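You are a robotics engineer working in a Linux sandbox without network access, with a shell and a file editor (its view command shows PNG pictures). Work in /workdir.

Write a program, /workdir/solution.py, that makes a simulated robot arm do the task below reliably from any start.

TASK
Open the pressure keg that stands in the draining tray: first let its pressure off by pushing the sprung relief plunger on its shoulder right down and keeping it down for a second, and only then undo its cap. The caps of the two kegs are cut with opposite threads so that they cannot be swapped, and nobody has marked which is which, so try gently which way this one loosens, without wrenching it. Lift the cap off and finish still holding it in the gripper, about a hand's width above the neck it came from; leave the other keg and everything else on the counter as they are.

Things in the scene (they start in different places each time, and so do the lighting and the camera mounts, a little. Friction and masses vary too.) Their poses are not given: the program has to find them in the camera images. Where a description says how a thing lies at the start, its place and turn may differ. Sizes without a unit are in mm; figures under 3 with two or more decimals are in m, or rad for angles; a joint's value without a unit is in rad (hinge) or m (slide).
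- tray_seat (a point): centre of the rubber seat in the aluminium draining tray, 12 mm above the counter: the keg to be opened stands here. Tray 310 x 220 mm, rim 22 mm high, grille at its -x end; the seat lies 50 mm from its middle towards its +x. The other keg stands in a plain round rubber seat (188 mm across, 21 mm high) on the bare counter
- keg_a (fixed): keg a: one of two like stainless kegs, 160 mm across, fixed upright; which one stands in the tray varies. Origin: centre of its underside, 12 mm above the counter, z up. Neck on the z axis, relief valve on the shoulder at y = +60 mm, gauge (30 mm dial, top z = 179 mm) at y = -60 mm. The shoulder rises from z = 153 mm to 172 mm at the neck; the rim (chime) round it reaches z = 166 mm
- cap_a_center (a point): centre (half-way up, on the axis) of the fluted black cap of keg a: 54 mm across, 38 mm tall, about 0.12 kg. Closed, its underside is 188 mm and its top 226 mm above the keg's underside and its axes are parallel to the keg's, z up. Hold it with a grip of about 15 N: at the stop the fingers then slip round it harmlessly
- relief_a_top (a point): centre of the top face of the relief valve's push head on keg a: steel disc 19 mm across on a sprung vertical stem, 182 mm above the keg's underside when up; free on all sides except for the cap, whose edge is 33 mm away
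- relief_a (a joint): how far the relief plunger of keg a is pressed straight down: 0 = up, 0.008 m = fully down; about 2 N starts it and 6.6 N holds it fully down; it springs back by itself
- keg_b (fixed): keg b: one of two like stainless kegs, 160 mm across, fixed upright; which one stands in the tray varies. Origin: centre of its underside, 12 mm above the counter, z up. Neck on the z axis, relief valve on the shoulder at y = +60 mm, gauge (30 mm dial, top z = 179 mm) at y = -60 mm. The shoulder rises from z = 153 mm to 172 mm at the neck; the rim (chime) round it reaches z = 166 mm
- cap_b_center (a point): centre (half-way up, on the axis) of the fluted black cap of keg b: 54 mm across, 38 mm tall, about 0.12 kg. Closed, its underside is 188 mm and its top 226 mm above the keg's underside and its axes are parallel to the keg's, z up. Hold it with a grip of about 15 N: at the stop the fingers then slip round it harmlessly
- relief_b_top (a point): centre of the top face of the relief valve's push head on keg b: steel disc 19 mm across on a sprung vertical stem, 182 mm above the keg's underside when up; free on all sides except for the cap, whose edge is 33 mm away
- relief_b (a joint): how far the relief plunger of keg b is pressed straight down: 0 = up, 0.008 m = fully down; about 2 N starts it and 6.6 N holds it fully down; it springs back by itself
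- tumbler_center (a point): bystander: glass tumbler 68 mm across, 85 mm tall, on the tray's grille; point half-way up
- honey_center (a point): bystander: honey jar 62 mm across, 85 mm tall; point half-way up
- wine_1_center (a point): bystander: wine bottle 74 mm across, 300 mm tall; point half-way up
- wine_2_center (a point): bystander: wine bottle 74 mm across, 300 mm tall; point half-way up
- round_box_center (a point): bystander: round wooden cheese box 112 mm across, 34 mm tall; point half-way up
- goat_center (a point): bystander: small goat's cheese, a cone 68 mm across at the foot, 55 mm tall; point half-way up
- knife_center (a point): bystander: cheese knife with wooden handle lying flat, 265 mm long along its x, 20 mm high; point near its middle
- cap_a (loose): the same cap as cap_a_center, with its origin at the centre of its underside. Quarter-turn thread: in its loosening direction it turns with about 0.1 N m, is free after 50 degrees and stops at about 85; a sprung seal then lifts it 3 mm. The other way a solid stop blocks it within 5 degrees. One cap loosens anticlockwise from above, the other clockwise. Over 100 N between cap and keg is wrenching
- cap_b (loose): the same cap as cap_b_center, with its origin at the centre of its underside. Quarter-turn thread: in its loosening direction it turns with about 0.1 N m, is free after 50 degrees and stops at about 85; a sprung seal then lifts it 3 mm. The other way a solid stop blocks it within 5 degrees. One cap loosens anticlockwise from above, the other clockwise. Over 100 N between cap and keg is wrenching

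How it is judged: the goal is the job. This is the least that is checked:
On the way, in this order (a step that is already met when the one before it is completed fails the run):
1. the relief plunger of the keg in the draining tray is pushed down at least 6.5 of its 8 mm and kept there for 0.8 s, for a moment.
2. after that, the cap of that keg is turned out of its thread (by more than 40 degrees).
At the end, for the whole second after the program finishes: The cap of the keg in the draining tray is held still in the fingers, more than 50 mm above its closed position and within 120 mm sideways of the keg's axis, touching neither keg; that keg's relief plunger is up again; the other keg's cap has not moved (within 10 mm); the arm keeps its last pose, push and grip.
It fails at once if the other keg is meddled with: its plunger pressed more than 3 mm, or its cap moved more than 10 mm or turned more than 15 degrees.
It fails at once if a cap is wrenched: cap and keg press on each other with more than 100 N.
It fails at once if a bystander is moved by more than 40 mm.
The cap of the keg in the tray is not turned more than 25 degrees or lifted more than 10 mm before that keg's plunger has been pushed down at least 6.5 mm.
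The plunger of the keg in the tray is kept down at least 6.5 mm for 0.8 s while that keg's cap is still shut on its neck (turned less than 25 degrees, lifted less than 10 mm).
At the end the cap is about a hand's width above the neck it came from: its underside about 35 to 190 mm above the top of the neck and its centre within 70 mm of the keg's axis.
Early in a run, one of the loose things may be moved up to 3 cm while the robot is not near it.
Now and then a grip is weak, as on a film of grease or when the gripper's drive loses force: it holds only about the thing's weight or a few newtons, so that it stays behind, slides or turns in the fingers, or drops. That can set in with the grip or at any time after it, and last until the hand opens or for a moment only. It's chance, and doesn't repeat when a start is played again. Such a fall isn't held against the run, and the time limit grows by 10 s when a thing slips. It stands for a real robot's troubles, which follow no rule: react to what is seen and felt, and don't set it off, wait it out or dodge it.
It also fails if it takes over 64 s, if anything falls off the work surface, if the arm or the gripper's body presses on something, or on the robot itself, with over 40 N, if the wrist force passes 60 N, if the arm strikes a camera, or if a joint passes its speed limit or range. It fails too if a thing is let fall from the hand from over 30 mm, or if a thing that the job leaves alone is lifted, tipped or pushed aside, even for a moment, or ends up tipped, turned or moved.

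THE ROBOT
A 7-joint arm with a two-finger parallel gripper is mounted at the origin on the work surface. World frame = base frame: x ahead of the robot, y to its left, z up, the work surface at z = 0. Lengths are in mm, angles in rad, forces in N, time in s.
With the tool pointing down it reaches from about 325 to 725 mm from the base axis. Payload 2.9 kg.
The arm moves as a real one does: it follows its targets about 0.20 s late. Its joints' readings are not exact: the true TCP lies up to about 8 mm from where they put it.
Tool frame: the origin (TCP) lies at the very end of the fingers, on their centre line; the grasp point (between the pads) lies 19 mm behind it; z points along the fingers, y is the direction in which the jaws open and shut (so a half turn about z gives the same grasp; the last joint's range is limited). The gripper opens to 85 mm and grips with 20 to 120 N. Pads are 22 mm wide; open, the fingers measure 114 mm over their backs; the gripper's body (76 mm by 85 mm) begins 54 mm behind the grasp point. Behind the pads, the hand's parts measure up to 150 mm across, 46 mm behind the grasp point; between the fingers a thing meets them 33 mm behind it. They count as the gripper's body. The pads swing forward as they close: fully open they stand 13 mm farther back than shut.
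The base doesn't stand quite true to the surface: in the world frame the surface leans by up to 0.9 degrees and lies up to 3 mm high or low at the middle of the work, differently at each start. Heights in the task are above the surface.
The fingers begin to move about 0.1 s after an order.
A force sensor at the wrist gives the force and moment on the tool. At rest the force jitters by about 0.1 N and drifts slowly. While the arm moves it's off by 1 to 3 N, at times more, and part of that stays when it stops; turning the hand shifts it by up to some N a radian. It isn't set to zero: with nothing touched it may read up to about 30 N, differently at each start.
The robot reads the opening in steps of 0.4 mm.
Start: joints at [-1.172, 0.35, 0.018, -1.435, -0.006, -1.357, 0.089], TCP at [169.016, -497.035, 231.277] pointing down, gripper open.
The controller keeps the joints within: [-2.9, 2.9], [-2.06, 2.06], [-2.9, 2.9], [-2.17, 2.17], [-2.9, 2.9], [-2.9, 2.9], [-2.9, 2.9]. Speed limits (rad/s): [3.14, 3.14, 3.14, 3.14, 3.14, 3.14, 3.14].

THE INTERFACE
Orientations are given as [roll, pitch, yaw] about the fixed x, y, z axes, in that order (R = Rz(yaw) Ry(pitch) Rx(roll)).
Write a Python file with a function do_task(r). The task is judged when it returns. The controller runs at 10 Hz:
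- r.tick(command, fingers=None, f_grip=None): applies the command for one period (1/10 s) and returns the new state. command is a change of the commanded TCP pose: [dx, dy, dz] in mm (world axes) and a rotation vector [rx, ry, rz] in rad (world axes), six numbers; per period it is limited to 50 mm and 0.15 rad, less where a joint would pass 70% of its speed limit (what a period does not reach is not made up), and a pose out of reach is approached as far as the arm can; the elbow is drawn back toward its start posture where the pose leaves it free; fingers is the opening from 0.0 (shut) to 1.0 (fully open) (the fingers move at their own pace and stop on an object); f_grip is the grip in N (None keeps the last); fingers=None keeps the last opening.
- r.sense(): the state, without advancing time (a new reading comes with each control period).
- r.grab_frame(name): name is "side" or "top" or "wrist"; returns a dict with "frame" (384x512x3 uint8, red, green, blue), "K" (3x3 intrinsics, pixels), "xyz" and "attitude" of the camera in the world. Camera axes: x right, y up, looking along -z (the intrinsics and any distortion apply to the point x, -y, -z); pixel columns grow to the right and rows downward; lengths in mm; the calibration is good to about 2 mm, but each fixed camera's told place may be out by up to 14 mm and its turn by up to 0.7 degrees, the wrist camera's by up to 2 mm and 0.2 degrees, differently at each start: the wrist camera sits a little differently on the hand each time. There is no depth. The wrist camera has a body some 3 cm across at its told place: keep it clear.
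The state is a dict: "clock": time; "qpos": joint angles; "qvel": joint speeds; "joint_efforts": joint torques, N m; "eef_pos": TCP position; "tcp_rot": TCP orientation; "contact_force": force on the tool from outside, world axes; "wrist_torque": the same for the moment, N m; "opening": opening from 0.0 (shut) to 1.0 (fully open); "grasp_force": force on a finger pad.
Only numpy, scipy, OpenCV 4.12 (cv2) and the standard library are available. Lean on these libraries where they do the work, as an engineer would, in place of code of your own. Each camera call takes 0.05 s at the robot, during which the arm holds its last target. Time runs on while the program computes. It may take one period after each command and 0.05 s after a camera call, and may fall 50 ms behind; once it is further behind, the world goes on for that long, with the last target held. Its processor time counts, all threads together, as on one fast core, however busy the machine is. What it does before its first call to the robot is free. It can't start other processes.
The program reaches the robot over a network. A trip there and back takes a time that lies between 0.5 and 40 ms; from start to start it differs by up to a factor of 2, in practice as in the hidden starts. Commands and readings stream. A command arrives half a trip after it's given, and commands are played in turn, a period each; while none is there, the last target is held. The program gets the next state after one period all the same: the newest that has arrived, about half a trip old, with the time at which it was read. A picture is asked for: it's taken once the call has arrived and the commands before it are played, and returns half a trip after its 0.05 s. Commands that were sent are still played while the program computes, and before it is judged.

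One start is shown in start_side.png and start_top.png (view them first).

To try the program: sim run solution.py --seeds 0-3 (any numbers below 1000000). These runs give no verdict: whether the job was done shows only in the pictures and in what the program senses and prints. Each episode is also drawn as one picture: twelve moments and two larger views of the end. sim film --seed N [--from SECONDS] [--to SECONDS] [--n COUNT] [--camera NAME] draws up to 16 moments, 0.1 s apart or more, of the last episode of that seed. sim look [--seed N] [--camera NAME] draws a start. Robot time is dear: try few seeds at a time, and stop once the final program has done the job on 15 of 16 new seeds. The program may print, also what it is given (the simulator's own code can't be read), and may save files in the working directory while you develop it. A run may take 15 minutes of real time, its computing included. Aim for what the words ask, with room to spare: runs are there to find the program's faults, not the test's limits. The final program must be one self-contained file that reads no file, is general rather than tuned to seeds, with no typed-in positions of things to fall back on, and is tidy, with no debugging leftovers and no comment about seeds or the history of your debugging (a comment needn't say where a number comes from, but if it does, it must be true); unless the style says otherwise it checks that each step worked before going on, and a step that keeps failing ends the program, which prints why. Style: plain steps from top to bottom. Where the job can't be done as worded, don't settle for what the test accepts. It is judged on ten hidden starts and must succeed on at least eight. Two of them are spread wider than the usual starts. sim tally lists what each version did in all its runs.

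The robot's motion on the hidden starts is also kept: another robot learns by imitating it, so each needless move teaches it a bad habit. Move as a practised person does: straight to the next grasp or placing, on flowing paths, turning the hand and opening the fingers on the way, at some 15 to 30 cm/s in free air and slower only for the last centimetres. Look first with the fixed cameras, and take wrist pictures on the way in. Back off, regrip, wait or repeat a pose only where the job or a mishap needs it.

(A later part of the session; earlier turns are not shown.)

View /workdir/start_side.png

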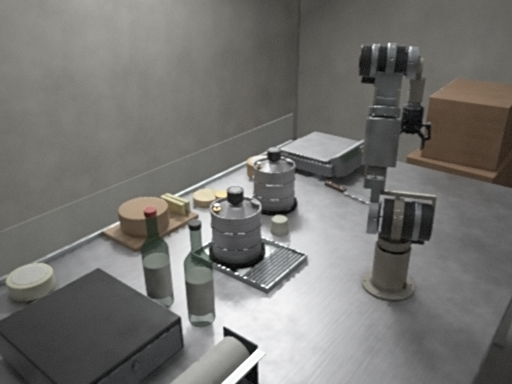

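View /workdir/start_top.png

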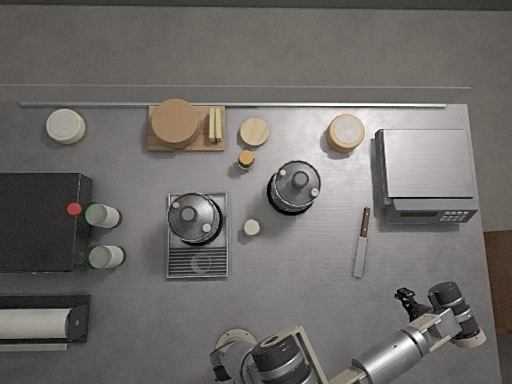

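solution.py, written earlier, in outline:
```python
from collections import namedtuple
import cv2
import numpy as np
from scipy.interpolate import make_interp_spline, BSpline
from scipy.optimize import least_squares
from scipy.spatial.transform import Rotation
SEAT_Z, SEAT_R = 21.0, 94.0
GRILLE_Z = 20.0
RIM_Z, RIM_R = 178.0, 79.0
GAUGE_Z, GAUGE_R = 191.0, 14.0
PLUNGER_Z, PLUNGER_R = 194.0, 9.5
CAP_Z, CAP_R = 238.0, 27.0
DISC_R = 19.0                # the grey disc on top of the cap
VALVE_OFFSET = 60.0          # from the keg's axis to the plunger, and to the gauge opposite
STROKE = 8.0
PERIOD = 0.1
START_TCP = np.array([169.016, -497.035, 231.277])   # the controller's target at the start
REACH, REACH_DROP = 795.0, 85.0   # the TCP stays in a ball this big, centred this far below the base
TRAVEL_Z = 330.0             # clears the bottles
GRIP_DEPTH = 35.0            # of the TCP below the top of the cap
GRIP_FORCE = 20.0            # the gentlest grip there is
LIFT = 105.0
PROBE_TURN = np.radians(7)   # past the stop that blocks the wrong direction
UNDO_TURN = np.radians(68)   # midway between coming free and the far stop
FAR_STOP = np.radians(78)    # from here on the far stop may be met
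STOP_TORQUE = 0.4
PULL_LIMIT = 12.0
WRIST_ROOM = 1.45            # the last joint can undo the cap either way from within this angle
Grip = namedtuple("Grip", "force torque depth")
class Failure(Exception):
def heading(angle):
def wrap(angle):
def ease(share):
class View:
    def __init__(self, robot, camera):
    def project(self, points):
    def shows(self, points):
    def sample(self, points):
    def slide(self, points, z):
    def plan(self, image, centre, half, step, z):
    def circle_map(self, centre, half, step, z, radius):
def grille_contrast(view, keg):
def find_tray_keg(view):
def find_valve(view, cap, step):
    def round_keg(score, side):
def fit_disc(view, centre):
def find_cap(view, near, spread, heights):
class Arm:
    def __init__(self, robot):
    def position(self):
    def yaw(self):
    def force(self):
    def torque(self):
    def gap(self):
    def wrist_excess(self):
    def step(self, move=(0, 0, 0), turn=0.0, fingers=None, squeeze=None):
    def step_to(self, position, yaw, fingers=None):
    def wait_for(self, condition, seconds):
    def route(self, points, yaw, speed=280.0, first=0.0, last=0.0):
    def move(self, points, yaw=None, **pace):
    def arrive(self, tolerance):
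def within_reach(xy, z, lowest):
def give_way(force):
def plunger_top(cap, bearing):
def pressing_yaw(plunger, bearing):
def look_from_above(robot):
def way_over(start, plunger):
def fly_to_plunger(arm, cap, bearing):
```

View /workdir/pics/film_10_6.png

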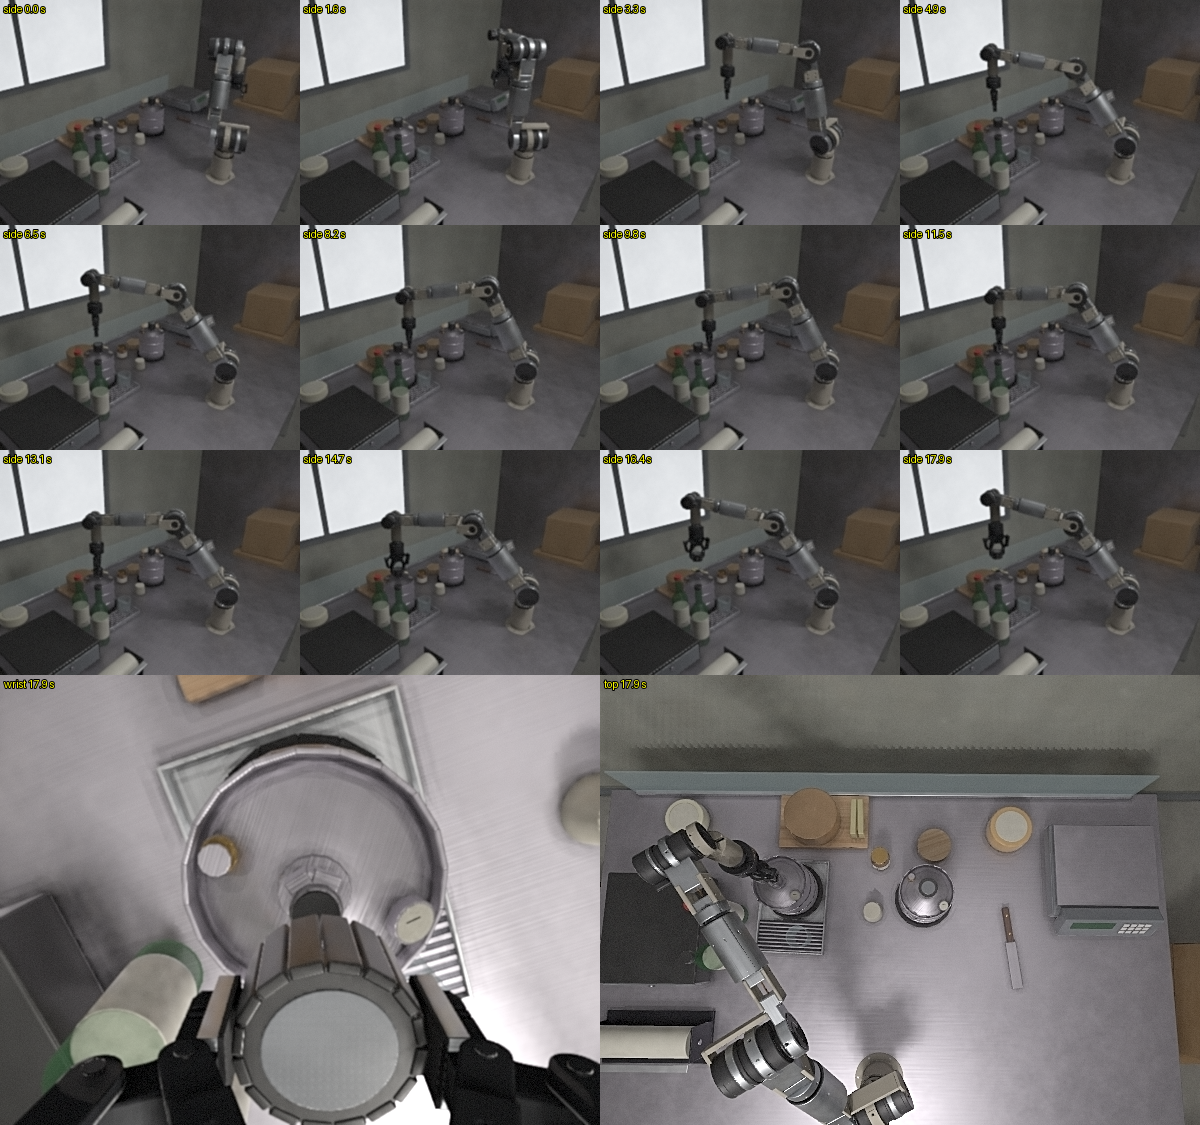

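```bash
cd /workdir; cat > t7.py <<'E'
import pickle,sys,cv2,numpy as np,time
from solution import *
np.set_printoptions(precision=1,suppress=True,linewidth=200)
class F:
    def __init__(s,f): s.f=f
    def grab_frame(s,n): return s.f
ims=[]
for n in sys.argv[1:]:
    shots=pickle.load(open(f'logs/{n}.pkl','rb'))[1]
    cap,b=look_from_above(F(shots[0][1])); print(n,cap,np.degrees(b))
    for k,f,s in shots[1:]:
        if s['grasp_force']>5: continue
        v=View(F(f),''); c=find_cap(v,cap,45,[0]); cap=cap if c is None else c
        print('  ',s['clock'],s['eef_pos'],c,(lambda b,k:(np.degrees(b),k))(*find_valve(v,cap,1.0))); ims.append(f['frame'][...,::-1])
ims+=[ims[0]*0]*(-len(ims)%4)
cv2.imwrite('m.png',np.vstack([np.hstack(ims[i:i+4]) for i in range(0,len(ims),4)]))
E
python3 t7.py 5 2 3 4
```

View /workdir/m.png

```text
5 [585. 288. 238.] 50.0
   3.8667 [587.9 272.4 301.6] [593.8 285.8 239.4] (np.float64(51.0), np.False_)
   5.25 [595.5 284.3 298.2] [593.8 285.8 239. ] (np.float64(228.00000000000003), np.True_)
   5.625 [598.6 294.2 288.2] [593.9 285.9 239.3] (np.float64(227.0), np.True_)
   6.8 [593.7 286.4 298.6] [594.  285.9 239.4] (np.float64(228.00000000000003), np.True_)
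   7.175 [577.2 271.3 303.6] [593.9 285.9 239.6] (np.float64(51.0), np.False_)
2 [ 453. -135.  238.] 84.0
   2.2667 [ 405.8 -151.8  332.9] [ 449.8 -129.6  234.4] (np.float64(84.0), np.True_)
   2.6333 [442.9 -95.3 303. ] [ 450.1 -129.5  234.7] (np.float64(85.0), np.True_)
3 [ 519. -309.  238.] 80.0
   2.0917 [ 459.1 -298.5  333.2] [ 519.1 -320.5  232.1] (np.float64(81.0), np.True_)
   2.4667 [ 510.3 -270.7  299.5] [ 519.6 -320.2  231.6] (np.float64(81.0), np.True_)
4 [561. 222. 238.] 117.0
   3.55 [503.  211.9 328.9] [572.  219.7 234.9] (np.float64(122.0), np.True_)
   3.925 [530.4 259.3 284.5] [572.3 219.8 234.8] (np.float64(122.0), np.True_)
```

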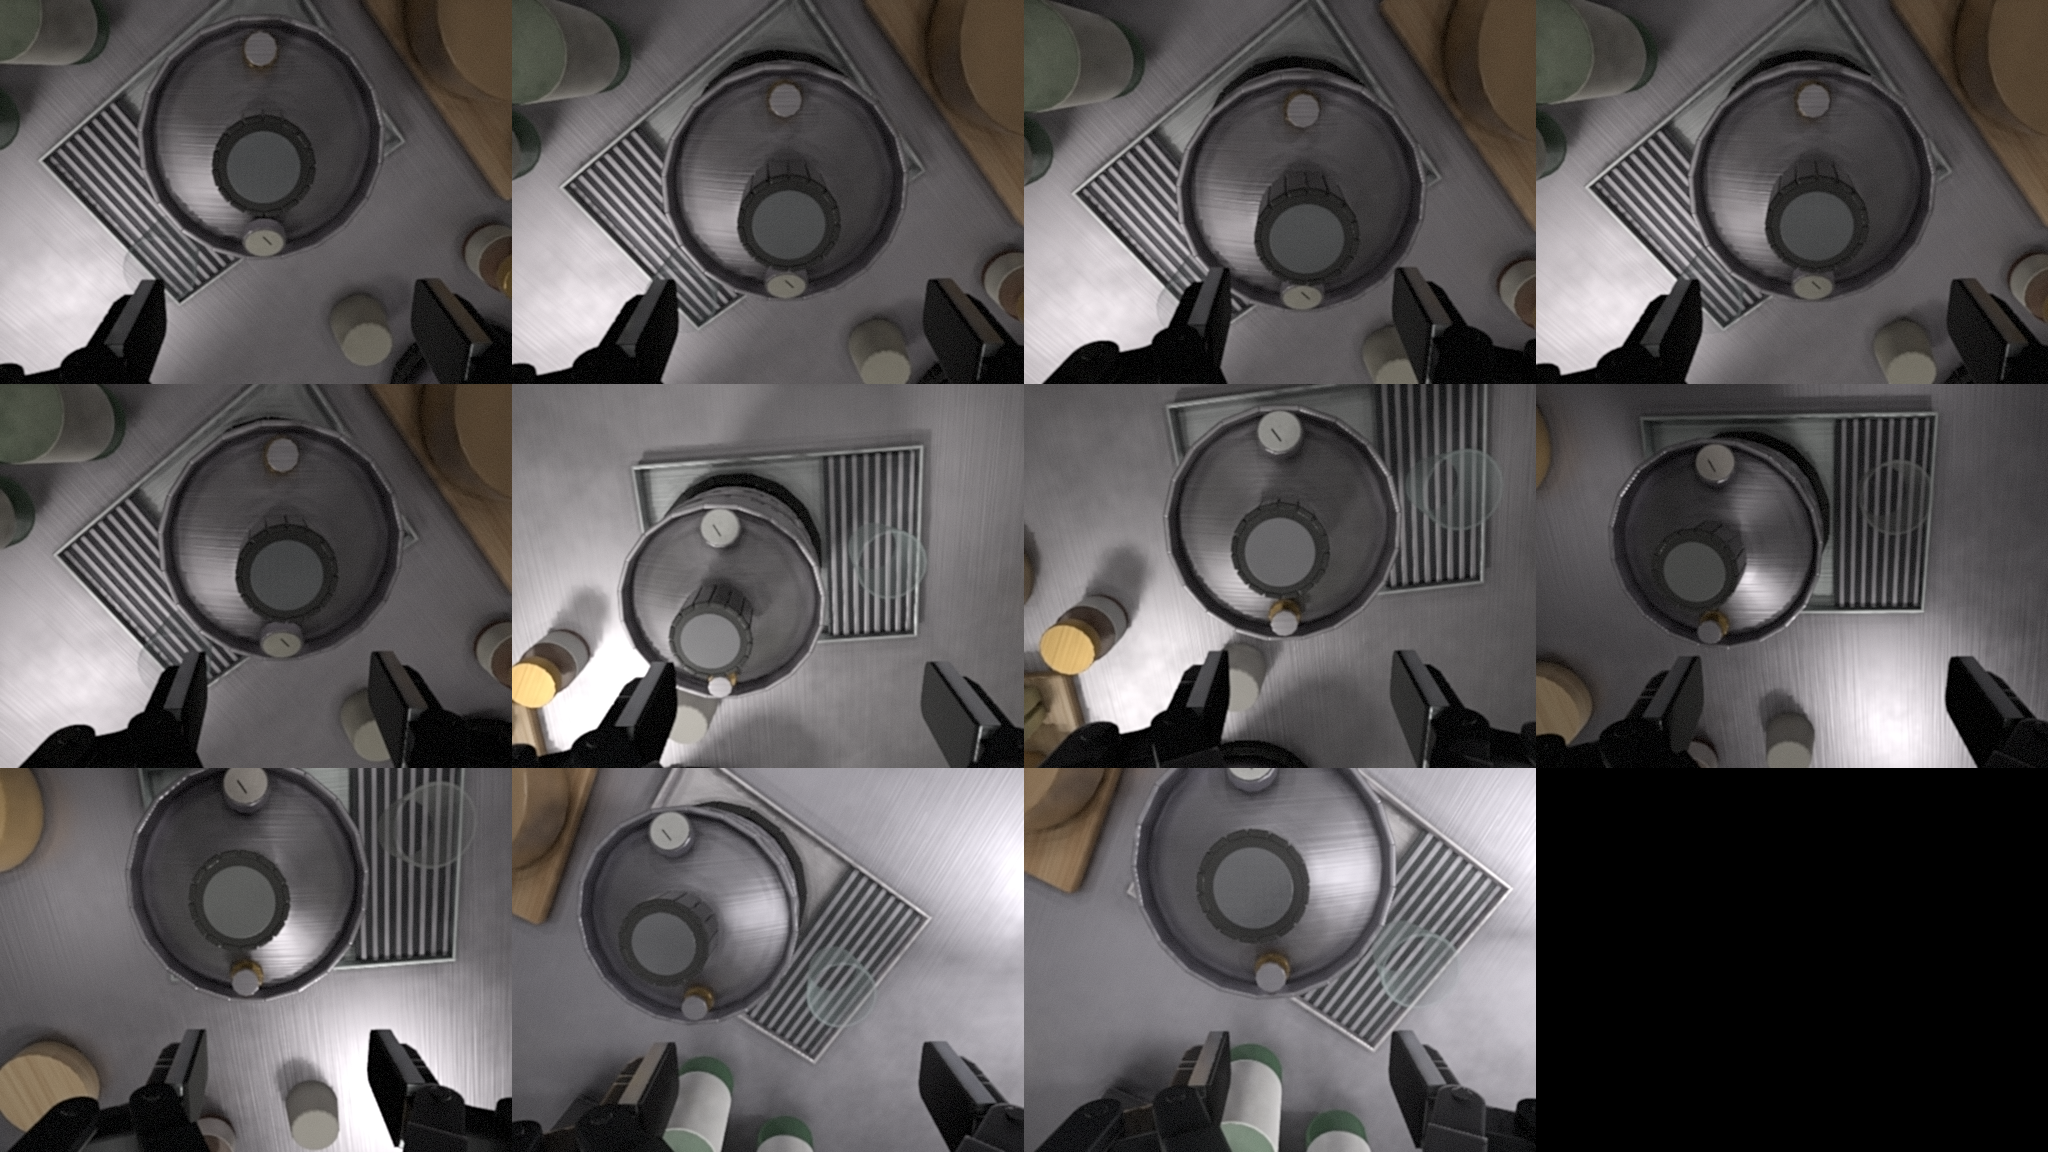

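```bash
cd /workdir; cat > t8.py <<'E'
import pickle,sys,cv2,glob,numpy as np,time
from solution import *
np.set_printoptions(precision=2,suppress=True,linewidth=200)
class F:
    def __init__(s,f): s.f=f
    def grab_frame(s,n): return s.f
sets=[]
for fn in sorted(glob.glob('data/survey*')):
    top,keg,b,log,shots=pickle.load(open(fn,'rb')); sets.append((top,[f for f,s in shots][:8:2]+[shots[-1][0]]))
for n in range(6):
    shots=pickle.load(open(f'logs/{n}.pkl','rb'))[1]; sets.append((shots[0][1],[f for k,f,s in shots[1:] if s['grasp_force']<5]))
for top,fs in sets:
    cap,b=look_from_above(F(top)); print(cap,np.degrees(b))
    for f in fs:
        view=View(F(f),''); c=find_cap(view,cap,45,[0])
        if c is None: print('  none'); continue
        half,shift=75,c[2]-CAP_Z; bearings=np.radians(np.arange(360.)); near=np.abs(wrap(bearings-b))<.2; far=np.abs(wrap(bearings-b))>.45
        out=[]
        for step in (1.0,0.5):
            m=cv2.dilate(view.circle_map(c,half,step,PLUNGER_Z+shift,PLUNGER_R),np.ones((5,5) if step<1 else (3,3)))
            h=cv2.remap(m,((half+60*heading(bearings))/step).astype(np.float32)[None],None,cv2.INTER_LINEAR)[0]
            out+= [h[near].max(),h[far].max()]
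        col=cv2.GaussianBlur(view.plan(view.rgb,c,half,1.,PLUNGER_Z+shift-10).astype(np.float32)+10,(0,0),1.)
        for ch in (1,2):
            o=np.log(col[...,0]/col[...,ch]); o=cv2.dilate(o,cv2.getStructuringElement(cv2.MORPH_ELLIPSE,(23,23)))
            h=cv2.remap(o,((half+60*heading(bearings))).astype(np.float32)[None],None,cv2.INTER_LINEAR)[0]; h-=np.median(h)
            out+= [h[near].max(),h[np.abs(wrap(bearings-b))>.7].max()]
        print('  ',np.array(out))
E
python3 t8.py
```

```text
[477. 129. 238.] 117.0
  none
   [0.67 0.38 0.75 0.37 0.22 0.02 0.69 0.03]
   [0.62 0.24 0.72 0.2  0.2  0.02 0.6  0.04]
   [0.61 0.16 0.73 0.18 0.21 0.02 0.68 0.04]
   [0.55 0.34 0.64 0.32 0.18 0.04 0.53 0.07]
[ 486. -327.  238.] 59.00000000000001
   [0.17 0.32 0.17 0.35 0.01 0.02 0.02 0.04]
   [0.72 0.42 0.85 0.38 0.22 0.03 0.61 0.06]
   [0.72 0.22 0.83 0.26 0.17 0.01 0.42 0.01]
   [0.71 0.22 0.83 0.29 0.2  0.02 0.49 0.04]
   [0.67 0.39 0.76 0.34 0.22 0.03 0.56 0.06]
[555. 126. 238.] 108.0
   [0.13 0.42 0.15 0.37 0.08 0.01 0.13 0.04]
   [0.62 0.48 0.71 0.39 0.19 0.01 0.63 0.04]
   [0.52 0.23 0.66 0.21 0.17 0.01 0.58 0.02]
   [0.52 0.23 0.64 0.22 0.18 0.03 0.61 0.03]
   [0.57 0.43 0.65 0.36 0.15 0.01 0.48 0.04]
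[555. 126. 238.] 108.0
   [0.65 0.41 0.74 0.35 0.18 0.01 0.61 0.04]
   [0.54 0.15 0.62 0.21 0.16 0.01 0.51 0.02]
   [0.48 0.15 0.57 0.23 0.17 0.03 0.56 0.05]
[ 486. -327.  238.] 59.00000000000001
   [0.76 0.4  0.88 0.35 0.19 0.03 0.46 0.06]
   [0.79 0.2  0.85 0.24 0.14 0.02 0.33 0.04]
  none
[ 453. -135.  238.] 84.0
   [0.65 0.39 0.69 0.39 0.12 0.02 0.47 0.03]
   [0.64 0.43 0.74 0.39 0.18 0.02 0.7  0.01]
[ 519. -309.  238.] 80.0
   [0.67 0.4  0.76 0.41 0.17 0.01 0.73 0.08]
   [0.61 0.4  0.67 0.41 0.15 0.02 0.64 0.08]
[561. 222. 238.] 117.0
   [0.77 0.46 0.89 0.41 0.15 0.01 0.54 0.03]
   [0.73 0.37 0.86 0.36 0.14 0.01 0.51 0.04]
[585. 288. 238.] 50.0
   [0.73 0.57 0.74 0.59 0.07 0.01 0.26 0.09]
   [0.74 0.56 0.77 0.52 0.06 0.   0.24 0.09]
   [0.7  0.51 0.75 0.52 0.07 0.01 0.3  0.09]
   [0.7  0.54 0.75 0.53 0.06 0.01 0.28 0.09]
   [0.77 0.54 0.78 0.51 0.06 0.01 0.25 0.09]
```

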